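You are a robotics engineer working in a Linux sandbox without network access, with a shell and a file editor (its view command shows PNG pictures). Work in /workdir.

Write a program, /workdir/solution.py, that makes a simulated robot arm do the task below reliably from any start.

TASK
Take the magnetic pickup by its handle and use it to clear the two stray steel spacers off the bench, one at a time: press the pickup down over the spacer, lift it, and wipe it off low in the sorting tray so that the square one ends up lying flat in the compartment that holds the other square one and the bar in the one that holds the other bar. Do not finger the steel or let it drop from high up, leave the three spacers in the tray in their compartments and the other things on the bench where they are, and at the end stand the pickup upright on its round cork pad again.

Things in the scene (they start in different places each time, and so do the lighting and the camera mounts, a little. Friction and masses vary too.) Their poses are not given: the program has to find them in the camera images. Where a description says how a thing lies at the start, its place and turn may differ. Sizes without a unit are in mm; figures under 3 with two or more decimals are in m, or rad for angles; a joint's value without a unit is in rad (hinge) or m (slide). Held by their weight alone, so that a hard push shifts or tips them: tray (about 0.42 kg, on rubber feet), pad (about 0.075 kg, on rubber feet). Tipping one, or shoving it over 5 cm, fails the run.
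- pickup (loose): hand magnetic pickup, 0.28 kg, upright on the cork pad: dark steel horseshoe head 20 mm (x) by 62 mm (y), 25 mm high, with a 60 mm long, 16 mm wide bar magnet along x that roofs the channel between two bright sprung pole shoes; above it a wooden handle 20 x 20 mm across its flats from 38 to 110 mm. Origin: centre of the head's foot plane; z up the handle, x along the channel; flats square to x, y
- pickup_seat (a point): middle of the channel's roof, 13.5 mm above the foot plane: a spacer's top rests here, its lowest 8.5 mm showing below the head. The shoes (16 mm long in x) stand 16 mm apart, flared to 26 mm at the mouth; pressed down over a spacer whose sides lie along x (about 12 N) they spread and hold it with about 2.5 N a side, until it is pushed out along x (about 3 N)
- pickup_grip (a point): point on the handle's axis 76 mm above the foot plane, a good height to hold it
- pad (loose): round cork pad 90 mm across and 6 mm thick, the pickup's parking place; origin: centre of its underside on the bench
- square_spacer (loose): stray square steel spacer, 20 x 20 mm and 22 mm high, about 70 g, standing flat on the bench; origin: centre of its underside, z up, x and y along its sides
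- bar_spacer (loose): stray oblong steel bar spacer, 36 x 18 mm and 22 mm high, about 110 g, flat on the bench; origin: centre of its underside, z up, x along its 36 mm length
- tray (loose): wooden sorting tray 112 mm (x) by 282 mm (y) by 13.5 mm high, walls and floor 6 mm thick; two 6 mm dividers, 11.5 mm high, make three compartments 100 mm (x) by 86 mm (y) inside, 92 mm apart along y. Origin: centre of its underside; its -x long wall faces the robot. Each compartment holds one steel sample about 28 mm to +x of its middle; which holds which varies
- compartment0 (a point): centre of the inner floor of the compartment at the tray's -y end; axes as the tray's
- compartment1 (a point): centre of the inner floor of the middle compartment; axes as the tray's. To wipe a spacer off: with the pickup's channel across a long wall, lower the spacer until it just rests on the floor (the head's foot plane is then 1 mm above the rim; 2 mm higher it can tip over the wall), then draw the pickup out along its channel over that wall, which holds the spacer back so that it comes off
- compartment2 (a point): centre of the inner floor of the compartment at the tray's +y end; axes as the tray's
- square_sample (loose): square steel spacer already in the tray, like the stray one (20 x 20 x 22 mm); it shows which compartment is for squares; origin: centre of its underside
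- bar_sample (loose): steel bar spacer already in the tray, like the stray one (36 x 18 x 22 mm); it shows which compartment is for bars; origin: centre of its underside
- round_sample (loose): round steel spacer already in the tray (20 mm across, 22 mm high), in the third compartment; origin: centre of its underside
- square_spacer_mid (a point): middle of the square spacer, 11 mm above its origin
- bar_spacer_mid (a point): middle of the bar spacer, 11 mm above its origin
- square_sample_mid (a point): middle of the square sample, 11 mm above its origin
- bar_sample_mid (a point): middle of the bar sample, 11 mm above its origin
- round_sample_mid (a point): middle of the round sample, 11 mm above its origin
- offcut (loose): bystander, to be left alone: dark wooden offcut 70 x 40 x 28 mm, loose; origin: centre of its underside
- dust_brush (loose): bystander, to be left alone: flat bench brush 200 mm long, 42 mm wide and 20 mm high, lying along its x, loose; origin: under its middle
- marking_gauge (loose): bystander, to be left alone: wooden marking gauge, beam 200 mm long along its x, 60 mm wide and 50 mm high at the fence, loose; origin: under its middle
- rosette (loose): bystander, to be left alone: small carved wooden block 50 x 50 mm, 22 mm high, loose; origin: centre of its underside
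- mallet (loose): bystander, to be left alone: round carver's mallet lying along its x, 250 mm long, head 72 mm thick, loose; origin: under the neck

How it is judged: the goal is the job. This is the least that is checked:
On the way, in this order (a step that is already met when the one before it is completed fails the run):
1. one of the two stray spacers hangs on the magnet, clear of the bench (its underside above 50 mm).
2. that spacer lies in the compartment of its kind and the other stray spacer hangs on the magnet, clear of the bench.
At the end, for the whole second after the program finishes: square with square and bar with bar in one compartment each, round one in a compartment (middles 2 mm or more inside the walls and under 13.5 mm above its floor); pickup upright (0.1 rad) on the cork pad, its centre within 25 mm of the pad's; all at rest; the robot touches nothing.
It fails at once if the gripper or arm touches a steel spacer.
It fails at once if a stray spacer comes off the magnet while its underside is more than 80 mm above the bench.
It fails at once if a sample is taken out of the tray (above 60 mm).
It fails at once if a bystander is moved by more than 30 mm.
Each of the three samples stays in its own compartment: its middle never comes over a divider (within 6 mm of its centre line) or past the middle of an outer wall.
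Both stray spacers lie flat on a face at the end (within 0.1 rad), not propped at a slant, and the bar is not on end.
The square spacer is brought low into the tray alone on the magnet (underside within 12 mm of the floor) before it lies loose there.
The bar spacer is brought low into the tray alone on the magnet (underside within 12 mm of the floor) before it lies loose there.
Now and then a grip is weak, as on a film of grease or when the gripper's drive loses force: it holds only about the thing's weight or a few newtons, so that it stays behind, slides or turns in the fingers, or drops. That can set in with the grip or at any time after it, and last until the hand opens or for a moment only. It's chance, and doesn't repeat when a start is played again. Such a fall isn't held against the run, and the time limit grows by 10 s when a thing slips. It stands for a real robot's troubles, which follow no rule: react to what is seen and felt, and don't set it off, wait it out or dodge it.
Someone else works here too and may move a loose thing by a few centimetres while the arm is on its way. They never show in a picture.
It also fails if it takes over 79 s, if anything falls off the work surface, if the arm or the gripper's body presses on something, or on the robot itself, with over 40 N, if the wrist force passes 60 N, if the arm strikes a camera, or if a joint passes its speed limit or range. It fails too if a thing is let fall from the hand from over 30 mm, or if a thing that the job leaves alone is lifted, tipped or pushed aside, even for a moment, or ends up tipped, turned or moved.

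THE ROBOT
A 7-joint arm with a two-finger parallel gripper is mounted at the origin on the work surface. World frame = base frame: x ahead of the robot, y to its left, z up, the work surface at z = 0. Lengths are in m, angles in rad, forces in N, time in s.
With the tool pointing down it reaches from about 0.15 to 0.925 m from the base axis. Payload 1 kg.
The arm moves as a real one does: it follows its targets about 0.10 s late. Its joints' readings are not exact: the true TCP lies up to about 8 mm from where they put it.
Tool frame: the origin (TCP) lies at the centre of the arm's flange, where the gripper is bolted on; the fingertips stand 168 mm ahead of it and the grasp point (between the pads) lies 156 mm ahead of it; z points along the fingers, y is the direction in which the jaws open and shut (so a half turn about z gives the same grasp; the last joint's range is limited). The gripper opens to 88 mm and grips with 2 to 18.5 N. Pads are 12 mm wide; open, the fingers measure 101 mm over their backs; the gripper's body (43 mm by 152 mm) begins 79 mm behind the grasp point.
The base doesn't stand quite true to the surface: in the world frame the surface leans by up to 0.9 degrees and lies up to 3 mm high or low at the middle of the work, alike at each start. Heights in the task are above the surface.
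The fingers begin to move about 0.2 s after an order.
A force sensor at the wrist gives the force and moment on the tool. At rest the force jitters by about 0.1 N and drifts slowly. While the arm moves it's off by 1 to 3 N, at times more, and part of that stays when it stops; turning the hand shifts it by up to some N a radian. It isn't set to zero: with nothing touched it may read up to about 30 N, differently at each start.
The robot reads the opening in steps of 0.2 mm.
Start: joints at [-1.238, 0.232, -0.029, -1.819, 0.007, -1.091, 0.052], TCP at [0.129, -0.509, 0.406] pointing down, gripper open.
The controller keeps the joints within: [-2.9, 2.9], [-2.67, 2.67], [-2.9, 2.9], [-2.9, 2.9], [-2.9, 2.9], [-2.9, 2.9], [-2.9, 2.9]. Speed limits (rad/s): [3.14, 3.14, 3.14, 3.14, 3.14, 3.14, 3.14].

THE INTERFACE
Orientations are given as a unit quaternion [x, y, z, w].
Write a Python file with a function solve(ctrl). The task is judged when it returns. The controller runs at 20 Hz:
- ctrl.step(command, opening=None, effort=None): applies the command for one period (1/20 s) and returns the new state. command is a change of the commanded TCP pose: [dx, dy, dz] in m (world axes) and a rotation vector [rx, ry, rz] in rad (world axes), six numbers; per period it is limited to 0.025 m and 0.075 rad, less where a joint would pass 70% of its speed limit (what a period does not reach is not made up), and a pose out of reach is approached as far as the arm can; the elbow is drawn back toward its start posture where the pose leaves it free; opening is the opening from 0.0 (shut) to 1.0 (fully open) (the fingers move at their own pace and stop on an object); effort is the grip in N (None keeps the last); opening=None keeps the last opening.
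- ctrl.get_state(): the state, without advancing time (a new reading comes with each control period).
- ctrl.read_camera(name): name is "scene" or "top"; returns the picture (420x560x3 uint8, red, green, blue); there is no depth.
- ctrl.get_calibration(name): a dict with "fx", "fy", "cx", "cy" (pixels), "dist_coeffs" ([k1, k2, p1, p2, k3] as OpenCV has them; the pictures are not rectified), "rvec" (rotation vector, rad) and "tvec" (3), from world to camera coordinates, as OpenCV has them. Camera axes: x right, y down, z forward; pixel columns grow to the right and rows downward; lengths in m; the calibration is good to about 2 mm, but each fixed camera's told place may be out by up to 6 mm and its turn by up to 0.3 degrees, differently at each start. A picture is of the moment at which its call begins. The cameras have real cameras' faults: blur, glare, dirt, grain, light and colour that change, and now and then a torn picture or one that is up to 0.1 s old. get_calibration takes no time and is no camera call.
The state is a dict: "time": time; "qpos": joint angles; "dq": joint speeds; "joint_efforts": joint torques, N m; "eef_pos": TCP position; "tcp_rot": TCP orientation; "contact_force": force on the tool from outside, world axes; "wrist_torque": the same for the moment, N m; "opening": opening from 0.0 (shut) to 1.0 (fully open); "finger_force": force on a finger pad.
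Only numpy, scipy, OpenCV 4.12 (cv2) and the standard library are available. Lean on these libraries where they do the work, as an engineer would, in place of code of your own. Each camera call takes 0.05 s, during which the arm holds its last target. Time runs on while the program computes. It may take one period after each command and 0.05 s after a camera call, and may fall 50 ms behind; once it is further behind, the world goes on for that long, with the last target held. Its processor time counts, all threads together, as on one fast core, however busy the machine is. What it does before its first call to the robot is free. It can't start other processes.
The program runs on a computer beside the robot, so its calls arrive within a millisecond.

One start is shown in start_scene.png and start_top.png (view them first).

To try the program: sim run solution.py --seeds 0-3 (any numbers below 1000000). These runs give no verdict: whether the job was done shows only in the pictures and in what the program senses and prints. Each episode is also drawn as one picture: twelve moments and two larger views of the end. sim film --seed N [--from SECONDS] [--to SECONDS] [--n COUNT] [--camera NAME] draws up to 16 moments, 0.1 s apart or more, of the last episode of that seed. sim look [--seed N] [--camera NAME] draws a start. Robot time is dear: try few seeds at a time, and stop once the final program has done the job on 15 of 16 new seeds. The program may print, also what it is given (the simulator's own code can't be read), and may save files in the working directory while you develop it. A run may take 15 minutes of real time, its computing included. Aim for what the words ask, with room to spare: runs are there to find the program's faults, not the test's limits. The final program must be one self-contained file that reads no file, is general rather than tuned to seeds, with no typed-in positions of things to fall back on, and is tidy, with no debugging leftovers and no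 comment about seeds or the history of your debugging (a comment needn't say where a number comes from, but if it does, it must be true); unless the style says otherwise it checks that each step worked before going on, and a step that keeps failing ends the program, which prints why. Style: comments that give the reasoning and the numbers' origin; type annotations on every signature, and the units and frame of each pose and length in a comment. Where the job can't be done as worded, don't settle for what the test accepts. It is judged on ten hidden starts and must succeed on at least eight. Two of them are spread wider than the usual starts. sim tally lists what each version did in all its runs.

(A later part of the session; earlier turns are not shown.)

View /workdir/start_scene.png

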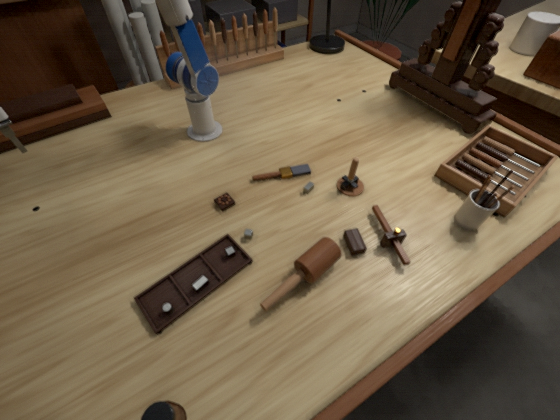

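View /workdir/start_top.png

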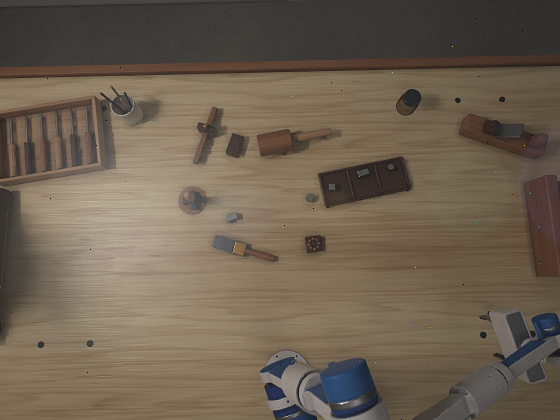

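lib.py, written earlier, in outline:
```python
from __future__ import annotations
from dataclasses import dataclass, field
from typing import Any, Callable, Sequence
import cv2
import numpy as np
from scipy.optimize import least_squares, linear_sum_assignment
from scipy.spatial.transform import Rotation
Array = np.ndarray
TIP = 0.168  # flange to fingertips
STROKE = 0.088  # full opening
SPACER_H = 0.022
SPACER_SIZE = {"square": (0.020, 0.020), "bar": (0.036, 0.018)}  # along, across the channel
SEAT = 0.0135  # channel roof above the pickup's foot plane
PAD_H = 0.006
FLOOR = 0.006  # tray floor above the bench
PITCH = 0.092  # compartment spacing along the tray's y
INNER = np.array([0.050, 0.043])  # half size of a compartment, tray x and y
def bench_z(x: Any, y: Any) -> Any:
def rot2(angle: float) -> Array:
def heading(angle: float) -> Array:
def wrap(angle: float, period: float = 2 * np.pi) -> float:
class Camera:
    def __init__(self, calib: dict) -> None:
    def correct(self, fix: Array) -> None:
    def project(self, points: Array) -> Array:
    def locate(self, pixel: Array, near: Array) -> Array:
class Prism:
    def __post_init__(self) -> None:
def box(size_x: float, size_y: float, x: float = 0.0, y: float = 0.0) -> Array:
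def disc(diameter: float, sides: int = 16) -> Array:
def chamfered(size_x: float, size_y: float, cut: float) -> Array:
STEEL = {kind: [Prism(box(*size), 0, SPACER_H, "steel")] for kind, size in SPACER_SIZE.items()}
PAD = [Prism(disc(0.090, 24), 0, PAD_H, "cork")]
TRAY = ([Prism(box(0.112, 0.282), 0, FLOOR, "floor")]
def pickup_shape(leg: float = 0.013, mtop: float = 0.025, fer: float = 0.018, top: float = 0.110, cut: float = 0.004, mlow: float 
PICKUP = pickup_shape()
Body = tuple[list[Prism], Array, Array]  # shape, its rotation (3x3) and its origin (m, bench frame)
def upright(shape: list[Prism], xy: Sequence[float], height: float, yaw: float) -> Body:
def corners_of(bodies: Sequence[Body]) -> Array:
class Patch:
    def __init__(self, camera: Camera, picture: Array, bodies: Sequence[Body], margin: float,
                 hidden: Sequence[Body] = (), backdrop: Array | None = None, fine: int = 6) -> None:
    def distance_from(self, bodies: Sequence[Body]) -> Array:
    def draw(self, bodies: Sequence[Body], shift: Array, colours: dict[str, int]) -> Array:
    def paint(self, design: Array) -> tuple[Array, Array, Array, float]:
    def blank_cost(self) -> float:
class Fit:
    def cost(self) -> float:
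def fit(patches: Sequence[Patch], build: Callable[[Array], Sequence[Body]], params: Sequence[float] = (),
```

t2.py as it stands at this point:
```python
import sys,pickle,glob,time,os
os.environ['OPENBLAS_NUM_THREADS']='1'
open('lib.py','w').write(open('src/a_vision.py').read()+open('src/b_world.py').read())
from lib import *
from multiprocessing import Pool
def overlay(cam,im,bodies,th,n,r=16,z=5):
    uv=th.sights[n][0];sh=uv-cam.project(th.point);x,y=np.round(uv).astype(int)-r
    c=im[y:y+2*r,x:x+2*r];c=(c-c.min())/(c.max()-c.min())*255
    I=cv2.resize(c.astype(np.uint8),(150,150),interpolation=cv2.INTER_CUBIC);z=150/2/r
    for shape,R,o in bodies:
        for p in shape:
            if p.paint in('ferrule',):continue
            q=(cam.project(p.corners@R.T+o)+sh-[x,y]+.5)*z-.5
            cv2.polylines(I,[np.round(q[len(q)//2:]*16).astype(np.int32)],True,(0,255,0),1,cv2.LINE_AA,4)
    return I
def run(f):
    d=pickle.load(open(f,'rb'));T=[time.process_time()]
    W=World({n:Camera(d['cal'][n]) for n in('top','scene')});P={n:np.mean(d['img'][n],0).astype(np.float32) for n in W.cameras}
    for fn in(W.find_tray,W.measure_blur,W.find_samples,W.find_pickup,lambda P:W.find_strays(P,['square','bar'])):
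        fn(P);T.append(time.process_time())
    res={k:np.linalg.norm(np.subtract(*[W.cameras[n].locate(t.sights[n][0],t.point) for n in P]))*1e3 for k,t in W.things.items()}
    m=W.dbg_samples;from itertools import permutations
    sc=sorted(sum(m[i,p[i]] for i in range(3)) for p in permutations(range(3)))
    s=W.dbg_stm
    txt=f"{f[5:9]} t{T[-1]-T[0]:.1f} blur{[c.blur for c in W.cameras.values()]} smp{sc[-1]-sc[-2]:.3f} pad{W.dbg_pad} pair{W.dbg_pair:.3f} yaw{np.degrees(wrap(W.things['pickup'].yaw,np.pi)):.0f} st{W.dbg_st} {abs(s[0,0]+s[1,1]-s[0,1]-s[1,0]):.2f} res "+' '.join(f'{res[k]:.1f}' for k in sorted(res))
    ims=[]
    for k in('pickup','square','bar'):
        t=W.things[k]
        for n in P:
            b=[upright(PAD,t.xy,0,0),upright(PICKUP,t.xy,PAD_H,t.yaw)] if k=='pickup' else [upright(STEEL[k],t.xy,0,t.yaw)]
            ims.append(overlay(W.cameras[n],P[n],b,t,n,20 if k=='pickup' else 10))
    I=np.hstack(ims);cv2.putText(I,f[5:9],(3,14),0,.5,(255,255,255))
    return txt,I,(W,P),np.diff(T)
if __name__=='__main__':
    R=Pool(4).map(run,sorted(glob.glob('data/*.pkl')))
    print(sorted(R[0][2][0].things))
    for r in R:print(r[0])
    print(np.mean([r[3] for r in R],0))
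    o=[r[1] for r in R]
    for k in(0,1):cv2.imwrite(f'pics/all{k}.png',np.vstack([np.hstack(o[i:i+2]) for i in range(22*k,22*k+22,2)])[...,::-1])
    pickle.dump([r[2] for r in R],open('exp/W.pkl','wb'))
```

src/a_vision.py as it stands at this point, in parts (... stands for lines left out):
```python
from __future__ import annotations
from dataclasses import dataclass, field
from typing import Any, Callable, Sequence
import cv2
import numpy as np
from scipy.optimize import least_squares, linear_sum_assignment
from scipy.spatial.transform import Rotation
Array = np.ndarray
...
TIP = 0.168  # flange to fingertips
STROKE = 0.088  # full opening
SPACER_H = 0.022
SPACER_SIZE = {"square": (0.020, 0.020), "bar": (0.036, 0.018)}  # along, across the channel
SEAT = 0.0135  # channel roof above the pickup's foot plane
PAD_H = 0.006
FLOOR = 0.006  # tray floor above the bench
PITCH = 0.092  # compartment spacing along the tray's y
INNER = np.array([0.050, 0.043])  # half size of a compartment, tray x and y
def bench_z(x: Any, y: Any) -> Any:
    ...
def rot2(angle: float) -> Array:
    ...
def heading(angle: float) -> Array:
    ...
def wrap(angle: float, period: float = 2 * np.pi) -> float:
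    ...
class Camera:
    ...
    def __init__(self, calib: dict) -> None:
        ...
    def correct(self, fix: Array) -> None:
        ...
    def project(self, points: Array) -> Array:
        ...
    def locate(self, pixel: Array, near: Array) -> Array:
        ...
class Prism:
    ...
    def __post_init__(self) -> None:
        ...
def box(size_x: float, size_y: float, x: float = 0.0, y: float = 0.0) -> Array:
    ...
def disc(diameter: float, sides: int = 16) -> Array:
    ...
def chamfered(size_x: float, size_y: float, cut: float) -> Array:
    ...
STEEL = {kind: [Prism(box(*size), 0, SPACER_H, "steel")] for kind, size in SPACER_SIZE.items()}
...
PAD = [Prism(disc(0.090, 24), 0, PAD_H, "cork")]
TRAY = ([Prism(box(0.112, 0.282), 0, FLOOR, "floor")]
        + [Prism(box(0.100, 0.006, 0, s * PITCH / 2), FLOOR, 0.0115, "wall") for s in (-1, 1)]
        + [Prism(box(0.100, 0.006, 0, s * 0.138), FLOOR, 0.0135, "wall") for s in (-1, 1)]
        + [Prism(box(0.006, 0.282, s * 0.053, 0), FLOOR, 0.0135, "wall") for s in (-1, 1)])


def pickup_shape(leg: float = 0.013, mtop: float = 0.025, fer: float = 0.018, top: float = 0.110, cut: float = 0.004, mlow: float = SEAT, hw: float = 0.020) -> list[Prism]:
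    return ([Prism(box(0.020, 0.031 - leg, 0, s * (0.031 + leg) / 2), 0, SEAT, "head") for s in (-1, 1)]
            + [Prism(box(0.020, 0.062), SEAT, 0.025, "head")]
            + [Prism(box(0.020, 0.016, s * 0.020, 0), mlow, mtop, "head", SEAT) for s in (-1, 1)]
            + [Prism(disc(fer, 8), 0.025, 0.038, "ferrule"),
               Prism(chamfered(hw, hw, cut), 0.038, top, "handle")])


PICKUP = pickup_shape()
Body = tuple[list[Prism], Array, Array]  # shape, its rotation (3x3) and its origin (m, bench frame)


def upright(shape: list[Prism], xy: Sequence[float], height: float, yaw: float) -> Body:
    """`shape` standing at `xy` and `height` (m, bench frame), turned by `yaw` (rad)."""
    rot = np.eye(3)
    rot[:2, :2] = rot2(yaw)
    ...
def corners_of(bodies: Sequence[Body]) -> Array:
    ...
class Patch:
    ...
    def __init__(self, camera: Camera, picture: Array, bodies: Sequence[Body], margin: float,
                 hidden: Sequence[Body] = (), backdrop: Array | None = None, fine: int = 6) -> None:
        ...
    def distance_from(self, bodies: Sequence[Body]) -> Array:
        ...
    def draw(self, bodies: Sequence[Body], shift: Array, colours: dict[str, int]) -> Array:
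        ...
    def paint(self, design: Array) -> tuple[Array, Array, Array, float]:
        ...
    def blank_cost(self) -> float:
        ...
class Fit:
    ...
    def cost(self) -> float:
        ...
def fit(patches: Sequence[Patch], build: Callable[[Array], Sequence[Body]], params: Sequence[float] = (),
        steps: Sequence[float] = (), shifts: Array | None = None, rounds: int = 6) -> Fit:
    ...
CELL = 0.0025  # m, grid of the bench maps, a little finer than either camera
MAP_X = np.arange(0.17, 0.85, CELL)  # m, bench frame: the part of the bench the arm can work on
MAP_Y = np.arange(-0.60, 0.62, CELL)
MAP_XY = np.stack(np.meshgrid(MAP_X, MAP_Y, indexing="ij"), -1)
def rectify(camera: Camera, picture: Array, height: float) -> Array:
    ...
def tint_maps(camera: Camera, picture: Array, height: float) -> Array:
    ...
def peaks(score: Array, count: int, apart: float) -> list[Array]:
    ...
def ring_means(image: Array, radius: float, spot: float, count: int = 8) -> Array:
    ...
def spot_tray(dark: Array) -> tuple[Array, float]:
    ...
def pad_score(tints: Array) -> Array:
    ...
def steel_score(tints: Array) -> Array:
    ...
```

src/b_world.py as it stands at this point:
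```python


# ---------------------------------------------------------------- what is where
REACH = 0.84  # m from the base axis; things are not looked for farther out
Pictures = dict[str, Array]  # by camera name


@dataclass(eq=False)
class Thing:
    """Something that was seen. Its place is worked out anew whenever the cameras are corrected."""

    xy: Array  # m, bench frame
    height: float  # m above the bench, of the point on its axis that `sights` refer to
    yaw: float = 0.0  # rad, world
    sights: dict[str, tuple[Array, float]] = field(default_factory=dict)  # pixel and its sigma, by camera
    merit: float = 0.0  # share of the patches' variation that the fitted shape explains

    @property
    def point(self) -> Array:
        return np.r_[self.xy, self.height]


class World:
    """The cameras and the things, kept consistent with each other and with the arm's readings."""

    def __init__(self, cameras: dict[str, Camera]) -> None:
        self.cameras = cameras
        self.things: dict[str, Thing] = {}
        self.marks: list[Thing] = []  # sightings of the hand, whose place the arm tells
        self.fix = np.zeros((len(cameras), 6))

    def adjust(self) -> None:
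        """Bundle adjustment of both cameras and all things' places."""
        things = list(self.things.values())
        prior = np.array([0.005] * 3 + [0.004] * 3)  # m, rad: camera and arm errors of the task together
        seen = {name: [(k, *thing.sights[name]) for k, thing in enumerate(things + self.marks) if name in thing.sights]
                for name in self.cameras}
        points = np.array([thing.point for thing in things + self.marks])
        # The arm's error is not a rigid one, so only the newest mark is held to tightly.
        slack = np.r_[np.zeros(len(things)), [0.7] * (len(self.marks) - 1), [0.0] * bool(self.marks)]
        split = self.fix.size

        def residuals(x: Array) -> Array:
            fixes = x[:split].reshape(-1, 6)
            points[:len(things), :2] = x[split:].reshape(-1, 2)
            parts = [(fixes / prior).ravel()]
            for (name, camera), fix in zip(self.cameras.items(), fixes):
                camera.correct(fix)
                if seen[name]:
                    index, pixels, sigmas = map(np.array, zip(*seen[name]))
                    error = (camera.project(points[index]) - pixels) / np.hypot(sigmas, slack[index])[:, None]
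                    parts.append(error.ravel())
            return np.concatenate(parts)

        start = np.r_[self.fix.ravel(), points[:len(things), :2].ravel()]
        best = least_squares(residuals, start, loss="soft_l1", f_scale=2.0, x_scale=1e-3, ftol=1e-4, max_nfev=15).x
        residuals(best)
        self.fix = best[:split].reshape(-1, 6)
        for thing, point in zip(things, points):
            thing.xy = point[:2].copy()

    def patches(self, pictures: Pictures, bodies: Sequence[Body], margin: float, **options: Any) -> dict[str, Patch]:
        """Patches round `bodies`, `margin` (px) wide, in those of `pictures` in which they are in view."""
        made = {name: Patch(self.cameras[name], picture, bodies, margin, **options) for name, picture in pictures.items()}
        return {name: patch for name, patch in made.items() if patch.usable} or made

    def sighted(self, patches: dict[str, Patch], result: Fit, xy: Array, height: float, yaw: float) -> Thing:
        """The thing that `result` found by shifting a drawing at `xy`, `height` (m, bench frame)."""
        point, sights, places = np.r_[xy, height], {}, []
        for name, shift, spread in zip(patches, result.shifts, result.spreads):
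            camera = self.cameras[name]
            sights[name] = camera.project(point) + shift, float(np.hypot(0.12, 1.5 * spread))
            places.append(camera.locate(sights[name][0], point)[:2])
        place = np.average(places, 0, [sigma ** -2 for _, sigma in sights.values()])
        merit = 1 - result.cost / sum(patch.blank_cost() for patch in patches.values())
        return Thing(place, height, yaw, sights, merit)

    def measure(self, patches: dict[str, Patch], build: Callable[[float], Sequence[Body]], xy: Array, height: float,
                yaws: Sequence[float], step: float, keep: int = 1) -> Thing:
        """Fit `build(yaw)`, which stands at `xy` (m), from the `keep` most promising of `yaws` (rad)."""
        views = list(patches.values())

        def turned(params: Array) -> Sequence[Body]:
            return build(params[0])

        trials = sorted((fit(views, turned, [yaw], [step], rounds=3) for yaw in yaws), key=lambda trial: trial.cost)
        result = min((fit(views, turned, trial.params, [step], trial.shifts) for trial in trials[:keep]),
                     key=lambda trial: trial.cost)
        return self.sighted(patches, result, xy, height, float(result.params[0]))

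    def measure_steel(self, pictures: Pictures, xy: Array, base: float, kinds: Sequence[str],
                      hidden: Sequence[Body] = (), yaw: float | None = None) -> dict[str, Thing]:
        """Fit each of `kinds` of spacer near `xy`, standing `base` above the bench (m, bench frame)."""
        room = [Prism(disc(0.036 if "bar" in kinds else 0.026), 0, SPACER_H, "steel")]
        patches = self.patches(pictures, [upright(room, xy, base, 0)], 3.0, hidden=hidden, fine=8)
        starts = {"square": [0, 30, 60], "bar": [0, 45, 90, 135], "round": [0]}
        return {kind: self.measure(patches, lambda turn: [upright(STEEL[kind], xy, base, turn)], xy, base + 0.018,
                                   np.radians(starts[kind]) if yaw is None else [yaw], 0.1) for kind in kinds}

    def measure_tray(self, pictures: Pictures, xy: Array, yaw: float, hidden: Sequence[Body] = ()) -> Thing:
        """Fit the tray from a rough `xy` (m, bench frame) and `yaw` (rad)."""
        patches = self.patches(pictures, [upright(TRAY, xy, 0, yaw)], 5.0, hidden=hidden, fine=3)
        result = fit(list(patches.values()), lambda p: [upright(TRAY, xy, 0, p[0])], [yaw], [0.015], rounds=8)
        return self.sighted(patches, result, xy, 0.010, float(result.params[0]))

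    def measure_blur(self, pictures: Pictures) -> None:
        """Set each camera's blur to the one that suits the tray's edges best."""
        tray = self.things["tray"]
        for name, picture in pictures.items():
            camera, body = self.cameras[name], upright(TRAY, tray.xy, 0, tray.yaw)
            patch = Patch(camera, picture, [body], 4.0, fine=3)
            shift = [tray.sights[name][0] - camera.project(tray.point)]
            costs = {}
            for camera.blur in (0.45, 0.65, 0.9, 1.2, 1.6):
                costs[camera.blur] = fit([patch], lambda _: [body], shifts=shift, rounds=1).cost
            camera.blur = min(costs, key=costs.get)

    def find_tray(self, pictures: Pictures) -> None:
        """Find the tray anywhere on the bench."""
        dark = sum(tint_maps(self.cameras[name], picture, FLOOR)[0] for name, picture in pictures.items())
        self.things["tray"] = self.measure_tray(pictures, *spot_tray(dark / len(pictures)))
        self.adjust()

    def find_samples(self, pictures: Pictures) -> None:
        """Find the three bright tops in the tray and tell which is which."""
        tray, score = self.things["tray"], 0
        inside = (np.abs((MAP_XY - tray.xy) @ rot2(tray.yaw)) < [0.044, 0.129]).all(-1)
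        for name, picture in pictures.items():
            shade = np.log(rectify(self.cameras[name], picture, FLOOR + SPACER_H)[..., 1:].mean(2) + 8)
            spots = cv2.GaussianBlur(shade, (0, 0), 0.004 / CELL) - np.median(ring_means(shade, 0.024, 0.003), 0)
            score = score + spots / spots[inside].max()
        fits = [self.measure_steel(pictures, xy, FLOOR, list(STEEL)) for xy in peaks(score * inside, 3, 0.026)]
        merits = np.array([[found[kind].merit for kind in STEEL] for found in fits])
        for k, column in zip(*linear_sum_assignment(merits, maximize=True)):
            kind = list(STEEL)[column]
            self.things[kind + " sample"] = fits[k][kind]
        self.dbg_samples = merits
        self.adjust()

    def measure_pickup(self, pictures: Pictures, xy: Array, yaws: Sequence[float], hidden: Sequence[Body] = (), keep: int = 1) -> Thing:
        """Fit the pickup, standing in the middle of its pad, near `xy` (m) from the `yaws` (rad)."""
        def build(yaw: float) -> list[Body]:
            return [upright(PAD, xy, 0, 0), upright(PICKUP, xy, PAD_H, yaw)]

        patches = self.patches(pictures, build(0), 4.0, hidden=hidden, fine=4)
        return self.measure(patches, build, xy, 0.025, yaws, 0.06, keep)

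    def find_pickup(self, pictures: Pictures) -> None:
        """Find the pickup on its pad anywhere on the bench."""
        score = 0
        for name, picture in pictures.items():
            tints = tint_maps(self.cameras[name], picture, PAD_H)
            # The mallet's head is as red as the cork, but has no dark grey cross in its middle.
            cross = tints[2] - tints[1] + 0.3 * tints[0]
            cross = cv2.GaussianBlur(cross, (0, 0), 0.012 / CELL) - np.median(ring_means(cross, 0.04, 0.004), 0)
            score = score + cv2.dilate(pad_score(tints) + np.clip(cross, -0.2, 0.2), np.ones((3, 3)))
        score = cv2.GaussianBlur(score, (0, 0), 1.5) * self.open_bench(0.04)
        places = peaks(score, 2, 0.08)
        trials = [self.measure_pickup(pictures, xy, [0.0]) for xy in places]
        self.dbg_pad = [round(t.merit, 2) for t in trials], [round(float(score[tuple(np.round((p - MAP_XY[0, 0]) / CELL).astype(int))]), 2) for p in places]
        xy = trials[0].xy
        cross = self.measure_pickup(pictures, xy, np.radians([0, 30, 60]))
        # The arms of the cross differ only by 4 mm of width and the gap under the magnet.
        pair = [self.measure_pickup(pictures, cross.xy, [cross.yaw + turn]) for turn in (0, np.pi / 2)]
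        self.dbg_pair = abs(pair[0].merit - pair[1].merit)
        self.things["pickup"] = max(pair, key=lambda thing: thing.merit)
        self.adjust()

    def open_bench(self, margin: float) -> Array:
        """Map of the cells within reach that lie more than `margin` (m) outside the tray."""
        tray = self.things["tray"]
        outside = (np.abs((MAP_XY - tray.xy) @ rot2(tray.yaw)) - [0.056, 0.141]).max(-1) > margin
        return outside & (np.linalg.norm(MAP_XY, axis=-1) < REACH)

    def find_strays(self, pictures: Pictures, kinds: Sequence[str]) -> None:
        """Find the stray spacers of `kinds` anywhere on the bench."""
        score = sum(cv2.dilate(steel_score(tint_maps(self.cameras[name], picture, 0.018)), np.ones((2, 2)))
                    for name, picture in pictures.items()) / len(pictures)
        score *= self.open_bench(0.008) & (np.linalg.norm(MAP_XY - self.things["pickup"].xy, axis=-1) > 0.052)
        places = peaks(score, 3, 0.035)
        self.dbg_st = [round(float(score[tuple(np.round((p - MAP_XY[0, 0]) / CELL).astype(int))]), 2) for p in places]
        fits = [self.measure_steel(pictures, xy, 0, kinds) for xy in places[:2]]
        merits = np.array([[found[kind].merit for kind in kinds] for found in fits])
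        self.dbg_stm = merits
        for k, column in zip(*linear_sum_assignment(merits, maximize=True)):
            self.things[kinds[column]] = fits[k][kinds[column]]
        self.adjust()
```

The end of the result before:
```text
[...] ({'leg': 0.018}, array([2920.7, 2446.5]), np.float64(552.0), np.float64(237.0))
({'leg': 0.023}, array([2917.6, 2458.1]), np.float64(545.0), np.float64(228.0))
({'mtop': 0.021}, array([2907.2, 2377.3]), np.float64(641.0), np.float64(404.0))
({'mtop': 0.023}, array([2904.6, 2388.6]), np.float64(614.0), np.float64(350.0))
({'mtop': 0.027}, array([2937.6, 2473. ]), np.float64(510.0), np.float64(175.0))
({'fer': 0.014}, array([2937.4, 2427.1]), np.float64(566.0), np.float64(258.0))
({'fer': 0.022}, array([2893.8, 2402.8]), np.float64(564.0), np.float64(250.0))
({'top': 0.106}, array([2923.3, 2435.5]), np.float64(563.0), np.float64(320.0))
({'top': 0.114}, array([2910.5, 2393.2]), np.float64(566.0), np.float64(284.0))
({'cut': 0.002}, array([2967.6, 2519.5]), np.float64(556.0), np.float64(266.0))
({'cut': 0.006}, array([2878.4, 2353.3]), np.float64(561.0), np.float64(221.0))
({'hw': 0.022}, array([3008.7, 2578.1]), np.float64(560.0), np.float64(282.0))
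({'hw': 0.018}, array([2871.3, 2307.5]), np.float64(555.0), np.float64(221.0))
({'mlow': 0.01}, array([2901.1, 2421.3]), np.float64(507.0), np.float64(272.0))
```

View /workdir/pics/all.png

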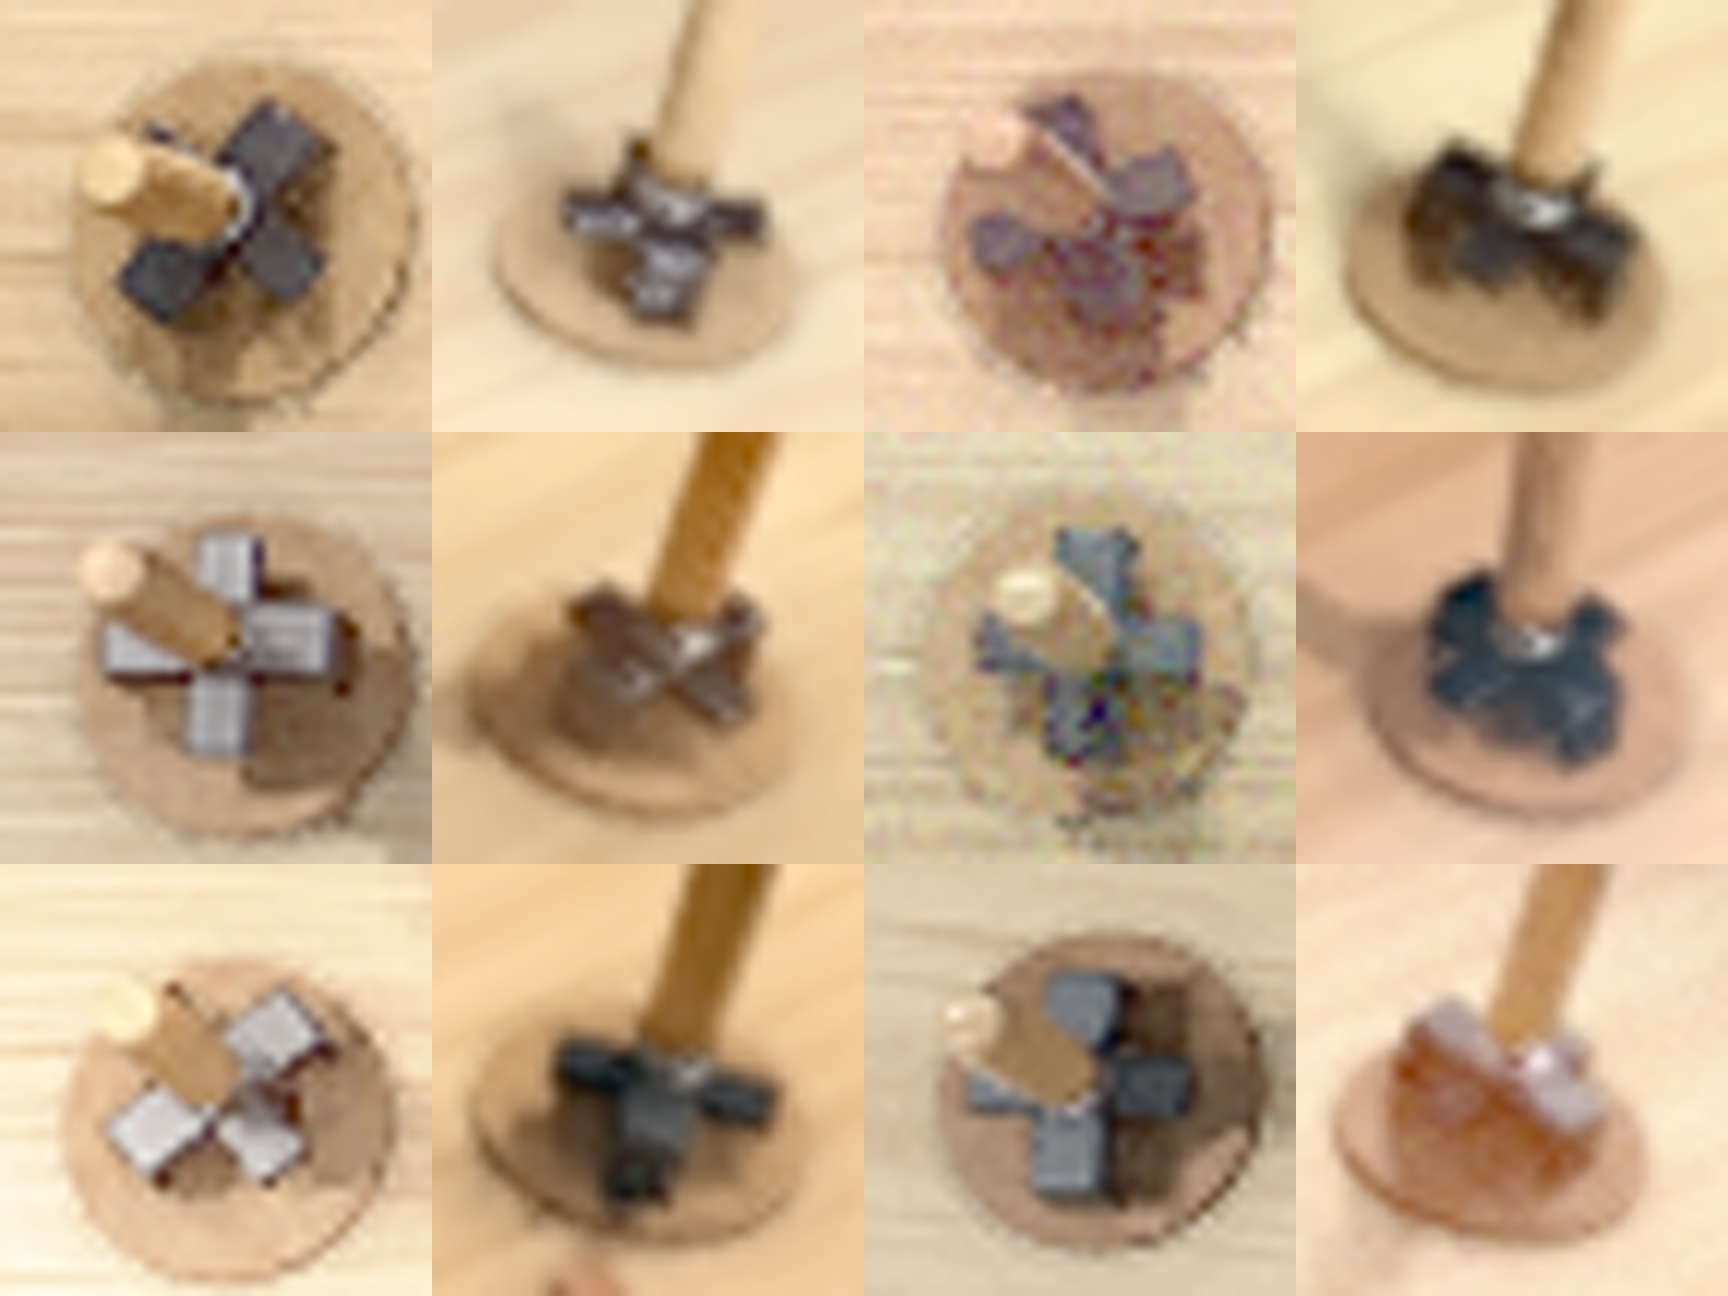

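```bash
cd /workdir; python3 - <<'E'
import re
s=open('src/a_vision.py').read()
a=s.index("\n\ndef pickup_shape");b=s.index("Body = tuple")
s=s[:a]+'''# Strips of bench round the tray, free to take the colour of its shadow.
TRAY_SHADE = ([Prism(box(0.009, 0.282, s * 0.0605, 0), -1e-4, 0, f"shade x{s}", -1) for s in (-1, 1)]
              + [Prism(box(0.112, 0.009, 0, s * 0.1455), -1e-4, 0, f"shade y{s}", -1) for s in (-1, 1)])
# The magnet's top, the ferrule and the handle's rounding are as they fitted the pictures best.
PICKUP = ([Prism(box(0.020, 0.020, 0, s * 0.021), 0, SEAT, "head") for s in (-1, 1)]
          + [Prism(box(0.020, 0.062), SEAT, 0.025, "head")]
          + [Prism(box(0.020, 0.016, s * 0.020, 0), SEAT, 0.0205, "head") for s in (-1, 1)]
          + [Prism(disc(0.020, 8), 0.025, 0.038, "ferrule"), Prism(disc(0.019, 8), 0.038, 0.111, "handle")])
'''+s[b:]
open('src/a_vision.py','w').write(s)
s=open('src/b_world.py').read()
s=s.replace('''0, yaw)], 5.0, hidden=hidden, fine=3)
        result = fit(list(patches.values()), lambda p: [upright(TRAY, xy, 0, p[0])], [yaw], [0.015], rounds=8)
''','''0, yaw)], 6.0, hidden=hidden, fine=3)
        views = list(patches.values())
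        result = fit(views, lambda p: [upright(TRAY, xy, 0, p[0])], [yaw], [0.015], rounds=4)
        result = fit(views, lambda p: [upright(TRAY + TRAY_SHADE, xy, 0, p[0])], result.params, [0.015], result.shifts)
''')
s=s.replace("upright(TRAY, tray.xy, 0, tray.yaw)\n","upright(TRAY + TRAY_SHADE, tray.xy, 0, tray.yaw)\n").replace("[body], 4.0, fine=3","[body], 2.0, fine=3")
s=s.replace("places = peaks(score, 3, 0.035)","places = peaks(score, 4, 0.035)").replace("in places[:2]]","in places]")
open('src/b_world.py','w').write(s)
s=open('t2.py').read()
s=s.replace("{abs(s[0,0]+s[1,1]-s[0,1]-s[1,0]):.2f}","{s.round(2).tolist()}").replace(" pad{W.dbg_pad}","")
open('t2.py','w').write(s)
E
python3 t2.py
cat > t4.py <<'E'
import os;os.environ['OPENBLAS_NUM_THREADS']='1'
import pickle,glob
from lib import *
from multiprocessing import Pool
def hand(op,bl=.101,bw=.043,bL=.152,cut=.005,bt=.168,ft=.005,fw=.012,fw2=.016,ch=.091,cw=.022,cl=.03,z0=0,mid=.04):
    o=op*.044
    return ([Prism(box(ft,fw,s*(o+ft/2),0),z0,mid,f'pad{s}') for s in(-1,1)]+[Prism(box(ft,fw2,s*(o+.002+ft/2),0),mid,ch,'finger') for s in(-1,1)]+
     [Prism(box(cl,cw,s*(o+cl/2),0),ch,bl,'finger') for s in(-1,1)]+[Prism(chamfered(bL,bw,cut),bl,bt,'body')])
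S=[]
for k in(0,1):
    d=pickle.load(open(f'exp/e1s{k}.pkl','rb'));cam=Camera(d['cal']['scene']);cam.blur=[.65,1.1][k];bg=np.mean(d['shots'][0][2]['scene'],0).astype(np.float32)
    for i in(5,7,9,11,1,6,8):
        t,s,im=d['shots'][i];R=Rotation.from_quat(s['tcp_rot']);p=s['eef_pos']+R.apply([0,0,TIP]);y=R.apply([0,1,0])
        S.append((cam,np.mean(im['scene'],0).astype(np.float32),bg,p[:2],p[2]-bench_z(*p[:2]),np.arctan2(y[1],y[0]),s['opening']))
def one(a,kw):
    cam,im,bg,xy,h,yaw,op=a
    pa=Patch(cam,im,[upright(hand(op),xy,h,yaw)],6,backdrop=bg,fine=4,hidden=[upright([Prism(disc(.05),.168,.3,'w')],xy,h,0)])
    return fit([pa],lambda p:[upright(hand(op,**kw),xy,h,yaw)],rounds=10)
def ev(kw):
    r=[one(a,kw) for a in S];return kw,round(np.mean([x.cost for x in r]),1)
if __name__=='__main__':
    kw=dict(bl=.101,bw=.043,bL=.152,cut=.005,bt=.168,ft=.005,fw=.012,fw2=.016,ch=.091,cw=.022,cl=.03,z0=0,mid=.04)
    P=Pool(4)
    for st in(.002,.002,.001):
        for k in kw:
            kw=min(P.map(ev,[{**kw,k:round(kw[k]+j*st,4)} for j in(0,-1,1,-2,2) if k=='z0' or kw[k]+j*st>.0005]),key=lambda r:r[1])[0]
        print(ev(kw))
    for a in S:
        r=one(a,kw);print(a[3].round(2),round(a[4],3),round(a[5],2),r.shifts.round(2),r.spreads.round(2))
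E
python3 t4.py
```

```text
['bar', 'bar sample', 'pickup', 'round sample', 'square', 'square sample', 'tray']
c0_8 t2.4 blur[0.65, 0.9] smp0.177 pair0.018 yaw3 st[0.34, 0.31, 0.14, 0.04] [[0.67, 0.34], [0.44, 0.71], [0.18, 0.27], [0.36, 0.37]] res 1.2 0.4 0.5 0.2 0.6 1.0 0.9
c1_8 t2.3 blur[0.9, 1.2] smp0.213 pair0.035 yaw4 st[0.3, 0.27, 0.11, 0.05] [[0.66, 0.35], [0.48, 0.7], [0.32, 0.45], [0.31, 0.41]] res 1.1 0.6 0.6 0.7 0.5 0.6 3.1
c2_8 t2.5 blur[0.65, 1.2] smp0.165 pair0.045 yaw-28 st[0.21, 0.15, 0.15, 0.07] [[0.53, 0.66], [0.2, 0.33], [0.64, 0.43], [0.38, 0.54]] res 0.4 0.2 0.2 0.8 0.2 0.5 1.0
c3_8 t2.5 blur[0.65, 0.65] smp0.261 pair0.041 yaw-38 st[0.25, 0.24, 0.08, 0.04] [[0.69, 0.36], [0.5, 0.8], [0.26, 0.39], [0.4, 0.56]] res 0.8 0.2 0.7 0.4 0.8 0.3 0.7
l100 t2.3 blur[0.65, 1.6] smp0.073 pair0.039 yaw-15 st[0.29, 0.26, 0.13, 0.08] [[0.64, 0.33], [0.47, 0.65], [0.19, 0.36], [0.13, 0.17]] res 0.2 0.3 0.8 0.8 0.6 1.2 2.5
l101 t2.2 blur[0.65, 0.9] smp0.240 pair0.068 yaw16 st[0.31, 0.3, 0.12, 0.02] [[0.69, 0.27], [0.47, 0.68], [0.3, 0.48], [0.3, 0.46]] res 1.8 0.4 0.7 0.2 1.0 0.8 0.3
l102 t2.5 blur[1.2, 0.65] smp0.211 pair0.034 yaw-11 st[0.34, 0.29, 0.21, 0.08] [[0.49, 0.73], [0.62, 0.28], [0.25, 0.3], [0.4, 0.43]] res 1.2 0.8 0.4 1.1 2.4 0.8 1.9
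l103 t2.3 blur[1.2, 0.65] smp0.177 pair0.023 yaw22 st[0.34, 0.24, 0.11, 0.07] [[0.48, 0.65], [0.45, 0.29], [0.28, 0.35], [0.3, 0.41]] res 0.4 0.6 1.4 0.5 4.4 0.7 1.2
l104 t2.2 blur[0.65, 1.2] smp0.235 pair0.023 yaw6 st[0.38, 0.32, 0.19, 0.04] [[0.49, 0.73], [0.64, 0.41], [0.21, 0.31], [0.27, 0.36]] res 2.7 0.8 2.1 0.7 1.7 2.3 6.1
l105 t2.3 blur[0.65, 1.6] smp0.102 pair0.028 yaw18 st[0.29, 0.27, 0.11, 0.03] [[0.52, 0.72], [0.66, 0.32], [0.33, 0.49], [0.28, 0.49]] res 1.4 0.9 1.1 0.6 0.1 0.4 2.1
l106 t2.3 blur[0.45, 0.9] smp0.270 pair0.029 yaw-35 st[0.38, 0.32, 0.16, 0.08] [[0.72, 0.26], [0.46, 0.72], [0.28, 0.37], [0.44, 0.57]] res 0.3 0.3 0.9 0.3 0.9 0.5 0.6
l107 t2.1 blur[0.45, 0.9] smp0.267 pair0.030 yaw-24 st[0.36, 0.35, 0.16, 0.15] [[0.52, 0.77], [0.74, 0.3], [0.35, 0.47], [0.32, 0.45]] res 0.6 0.6 0.4 0.1 0.4 0.3 1.2
l108 t2.5 blur[1.6, 0.9] smp0.179 pair0.043 yaw55 st[0.3, 0.26, 0.08, 0.04] [[0.52, 0.76], [0.62, 0.39], [0.27, 0.37], [0.29, 0.51]] res 1.0 0.7 2.1 1.6 4.2 0.4 3.1
l109 t2.2 blur[0.65, 1.2] smp0.187 pair0.025 yaw4 st[0.43, 0.37, 0.16, 0.07] [[0.48, 0.71], [0.62, 0.3], [0.27, 0.41], [0.34, 0.46]] res 1.7 0.4 1.5 0.4 1.5 0.5 1.6
l110 t2.3 blur[1.2, 1.2] smp0.190 pair0.040 yaw-19 st[0.38, 0.27, 0.13, 0.09] [[0.43, 0.6], [0.58, 0.34], [0.36, 0.48], [0.31, 0.39]] res 2.6 0.3 0.2 1.2 1.2 0.5 2.8
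l111 t2.2 blur[0.65, 1.2] smp0.215 pair0.032 yaw17 st[0.34, 0.33, 0.15, 0.06] [[0.61, 0.36], [0.51, 0.64], [0.19, 0.35], [0.38, 0.45]] res 1.7 0.6 0.9 0.2 1.1 0.4 1.8
l112 t2.2 blur[0.65, 0.9] smp0.173 pair0.035 yaw-66 st[0.31, 0.27, 0.12, 0.11] [[0.47, 0.74], [0.58, 0.38], [0.33, 0.4], [0.39, 0.53]] res 1.4 0.9 1.2 0.6 1.2 0.9 0.7
l113 t2.2 blur[0.65, 1.2] smp0.202 pair0.020 yaw10 st[0.32, 0.31, 0.16, 0.14] [[0.62, 0.38], [0.52, 0.81], [0.33, 0.43], [0.34, 0.44]] res 0.4 0.5 0.4 0.6 0.5 0.3 1.7
l114 t2.1 blur[0.65, 0.9] smp0.242 pair0.049 yaw1 st[0.3, 0.29, 0.13, 0.06] [[0.65, 0.36], [0.48, 0.81], [0.27, 0.34], [0.39, 0.53]] res 1.2 0.7 0.6 0.4 0.5 0.6 0.8
l115 t2.4 blur[1.6, 1.6] smp0.071 pair0.031 yaw-29 st[0.29, 0.26, 0.1, 0.09] [[0.57, 0.37], [0.55, 0.67], [0.34, 0.48], [0.36, 0.41]] res 1.1 2.3 0.7 0.6 1.1 0.2 1.0
l116 t2.2 blur[0.9, 1.2] smp0.155 pair0.056 yaw-25 st[0.33, 0.3, 0.11, 0.04] [[0.64, 0.26], [0.49, 0.7], [0.24, 0.32], [0.21, 0.3]] res 0.7 1.3 1.1 0.3 0.9 0.6 1.0
l117 t2.5 blur[1.6, 1.6] smp0.007 pair0.040 yaw14 st[0.2, 0.19, 0.18, 0.18] [[0.34, 0.25], [0.16, 0.22], [0.25, 0.37], [0.37, 0.45]] res 8.6 4.2 0.5 2.2 8.6 2.2 3.8
l118 t1.8 blur[0.45, 1.2] smp0.226 pair0.028 yaw25 st[0.21, 0.17, 0.12, 0.03] [[0.44, 0.67], [0.59, 0.45], [0.27, 0.41], [0.18, 0.29]] res 0.4 0.6 0.8 0.3 2.1 0.7 1.2
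l119 t2.4 blur[0.65, 1.6] smp0.168 pair0.017 yaw2 st[0.32, 0.3, 0.12, 0.08] [[0.49, 0.69], [0.67, 0.34], [0.36, 0.49], [0.26, 0.38]] res 1.5 0.5 3.4 0.5 2.3 0.2 0.9
l120 t2.5 blur[0.65, 1.2] smp0.110 pair0.042 yaw-1 st[0.34, 0.34, 0.13, 0.05] [[0.37, 0.55], [0.62, 0.33], [0.29, 0.46], [0.29, 0.37]] res 3.0 1.6 2.2 0.9 1.6 0.3 1.4
l121 t1.9 blur[0.65, 0.9] smp0.192 pair0.040 yaw14 st[0.29, 0.23, 0.11, 0.07] [[0.53, 0.74], [0.58, 0.39], [0.36, 0.52], [0.27, 0.27]] res 0.9 0.5 0.5 0.1 0.9 1.1 1.1
l122 t2.1 blur[0.65, 1.2] smp0.188 pair0.048 yaw11 st[0.31, 0.29, 0.13, 0.12] [[0.69, 0.33], [0.58, 0.78], [0.3, 0.4], [0.37, 0.5]] res 0.6 0.5 1.4 0.3 1.7 0.5 1.0
l123 t2.4 blur[0.65, 1.2] smp0.097 pair0.071 yaw90 st[0.26, 0.25, 0.13, 0.11] [[0.59, 0.79], [0.67, 0.43], [0.29, 0.37], [0.35, 0.49]] res 0.5 0.5 0.2 0.8 1.3 0.3 1.7
l124 t2.2 blur[0.65, 1.6] smp0.146 pair0.050 yaw-28 st[0.31, 0.31, 0.16, 0.03] [[0.61, 0.29], [0.46, 0.63], [0.24, 0.39], [0.3, 0.44]] res 2.1 1.3 0.8 0.4 0.4 0.9 0.8
l125 t2.2 blur[0.9, 0.9] smp0.159 pair0.053 yaw20 st[0.35, 0.34, 0.14, 0.12] [[0.72, 0.32], [0.48, 0.75], [0.31, 0.41], [0.29, 0.21]] res 1.5 0.1 1.0 0.6 1.5 0.7 0.7
l126 t2.4 blur[0.65, 1.2] smp0.223 pair0.037 yaw-31 st[0.25, 0.25, 0.12, 0.06] [[0.65, 0.41], [0.52, 0.73], [0.35, 0.47], [0.3, 0.45]] res 1.0 1.2 0.9 0.3 2.4 0.8 1.3
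l127 t2.4 blur[1.2, 0.9] smp0.170 pair0.056 yaw-26 st[0.38, 0.34, 0.15, 0.09] [[0.64, 0.3], [0.53, 0.73], [0.26, 0.34], [0.41, 0.55]] res 1.4 0.1 0.6 1.0 1.2 0.9 1.5
l128 t2.2 blur[0.9, 1.6] smp0.084 pair0.015 yaw-12 st[0.27, 0.25, 0.14, 0.12] [[0.48, 0.31], [0.42, 0.57], [0.28, 0.4], [0.3, 0.44]] res 3.7 0.7 1.7 0.5 2.0 0.9 5.4
l129 t2.3 blur[1.2, 1.2] smp0.093 pair0.020 yaw38 st[0.35, 0.31, 0.15, 0.12] [[0.5, 0.74], [0.59, 0.45], [0.35, 0.49], [0.28, 0.36]] res 2.2 2.0 2.2 1.4 1.2 0.8 4.6
l130 t2.3 blur[0.45, 1.6] smp0.148 pair0.025 yaw23 st[0.34, 0.28, 0.13, 0.08] [[0.57, 0.69], [0.66, 0.37], [0.28, 0.37], [0.42, 0.55]] res 0.3 0.8 0.8 0.2 1.2 0.6 1.3
l131 t2.5 blur[0.9, 0.9] smp0.186 pair0.029 yaw15 st[0.4, 0.34, 0.18, 0.03] [[0.53, 0.66], [0.67, 0.36], [0.31, 0.46], [0.26, 0.46]] res 1.4 1.1 1.4 0.8 0.7 1.7 7.0
l132 t2.1 blur[0.65, 0.9] smp0.229 pair0.060 yaw39 st[0.34, 0.28, 0.15, 0.11] [[0.68, 0.27], [0.55, 0.77], [0.26, 0.36], [0.29, 0.35]] res 0.9 0.5 0.6 0.3 0.6 0.8 1.2
l133 t2.4 blur[0.45, 1.2] smp0.227 pair0.034 yaw-85 st[0.33, 0.28, 0.14, 0.12] [[0.49, 0.82], [0.65, 0.39], [0.29, 0.41], [0.39, 0.5]] res 0.1 0.3 0.9 0.2 1.1 1.0 1.6
l134 t2.7 blur[1.6, 0.9] smp0.118 pair0.043 yaw-4 st[0.33, 0.31, 0.16, 0.12] [[0.39, 0.49], [0.46, 0.33], [0.25, 0.29], [0.25, 0.34]] res 2.5 5.3 0.9 6.5 7.0 7.0 5.3
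l135 t2.1 blur[0.65, 1.2] smp0.202 pair0.048 yaw-26 st[0.39, 0.38, 0.15, 0.14] [[0.65, 0.32], [0.49, 0.81], [0.32, 0.44], [0.35, 0.46]] res 0.5 0.1 0.5 0.6 0.8 0.6 1.8
l136 t2.2 blur[0.65, 1.2] smp0.209 pair0.033 yaw-29 st[0.3, 0.25, 0.12, 0.03] [[0.5, 0.75], [0.69, 0.36], [0.23, 0.32], [0.35, 0.5]] res 0.5 0.3 0.3 0.4 0.4 1.1 1.0
l137 t2.3 blur[0.45, 0.9] smp0.264 pair0.034 yaw24 st[0.31, 0.31, 0.13, 0.05] [[0.72, 0.25], [0.47, 0.76], [0.33, 0.47], [0.28, 0.46]] res 1.2 0.5 0.7 0.7 0.2 0.5 0.8
l138 t2.4 blur[0.65, 0.9] smp0.164 pair0.036 yaw-20 st[0.31, 0.25, 0.11, 0.04] [[0.46, 0.75], [0.6, 0.37], [0.29, 0.41], [0.18, 0.33]] res 0.9 0.7 0.6 0.2 1.2 0.7 1.8
l139 t2.2 blur[1.2, 1.6] smp0.080 pair0.020 yaw-28 st[0.3, 0.28, 0.1, 0.08] [[0.53, 0.41], [0.44, 0.59], [0.3, 0.43], [0.37, 0.49]] res 1.8 1.2 2.0 2.0 2.2 0.8 2.5
[0.46474853 0.14466954 0.50287594 0.6855599  0.49423073]
({'bl': 0.099, 'bw': 0.041, 'bL': 0.15, 'cut': 0.005, 'bt': 0.168, 'ft': 0.005, 'fw': 0.01, 'fw2': 0.014, 'ch': 0.087, 'cw': 0.026, 'cl': 0.03, 'z0': 0.002, 'mid': 0.044}, np.float64(3394.0))
({'bl': 0.099, 'bw': 0.041, 'bL': 0.15, 'cut': 0.005, 'bt': 0.17, 'ft': 0.005, 'fw': 0.01, 'fw2': 0.014, 'ch': 0.083, 'cw': 0.028, 'cl': 0.028, 'z0': 0.004, 'mid': 0.048}, np.float64(3323.3))
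({'bl': 0.101, 'bw': 0.041, 'bL': 0.15, 'cut': 0.005, 'bt': 0.169, 'ft': 0.007, 'fw': 0.01, 'fw2': 0.012, 'ch': 0.083, 'cw': 0.03, 'cl': 0.029, 'z0': 0.004, 'mid': 0.05}, np.float64(3266.8))
[0.5  0.25] 0.044 -3.14 [[ 0.34 -1.01]] [0.02]
[0.3  0.35] 0.047 -2.4 [[ 0.37 -1.49]] [0.03]
[0.65 0.42] 0.043 -1.57 [[-0.24 -0.69]] [0.02]
[0.52 0.45] 0.119 -3.14 [[ 0.35 -0.97]] [0.02]
[ 0.3 -0.3] 0.044 -3.14 [[1.14 0.2 ]] [0.06]
[0.5  0.25] -0.001 -3.14 [[ 0.19 -0.85]] [0.03]
[0.3  0.35] -0.0 -2.4 [[ 0.26 -1.3 ]] [0.03]
[0.5  0.25] 0.044 -3.14 [[0.25 2.  ]] [0.03]
[0.3  0.35] 0.047 -2.4 [[0.17 1.84]] [0.03]
[0.65 0.42] 0.043 -1.57 [[-0.78  2.48]] [0.04]
[0.52 0.45] 0.119 -3.14 [[-0.97  2.29]] [0.03]
[ 0.3 -0.3] 0.044 -3.14 [[3.45 4.63]] [0.07]
[0.5  0.25] -0.001 -3.14 [[0.06 1.84]] [0.03]
[0.3  0.35] -0.0 -2.4 [[-0.02  1.77]] [0.04]
```

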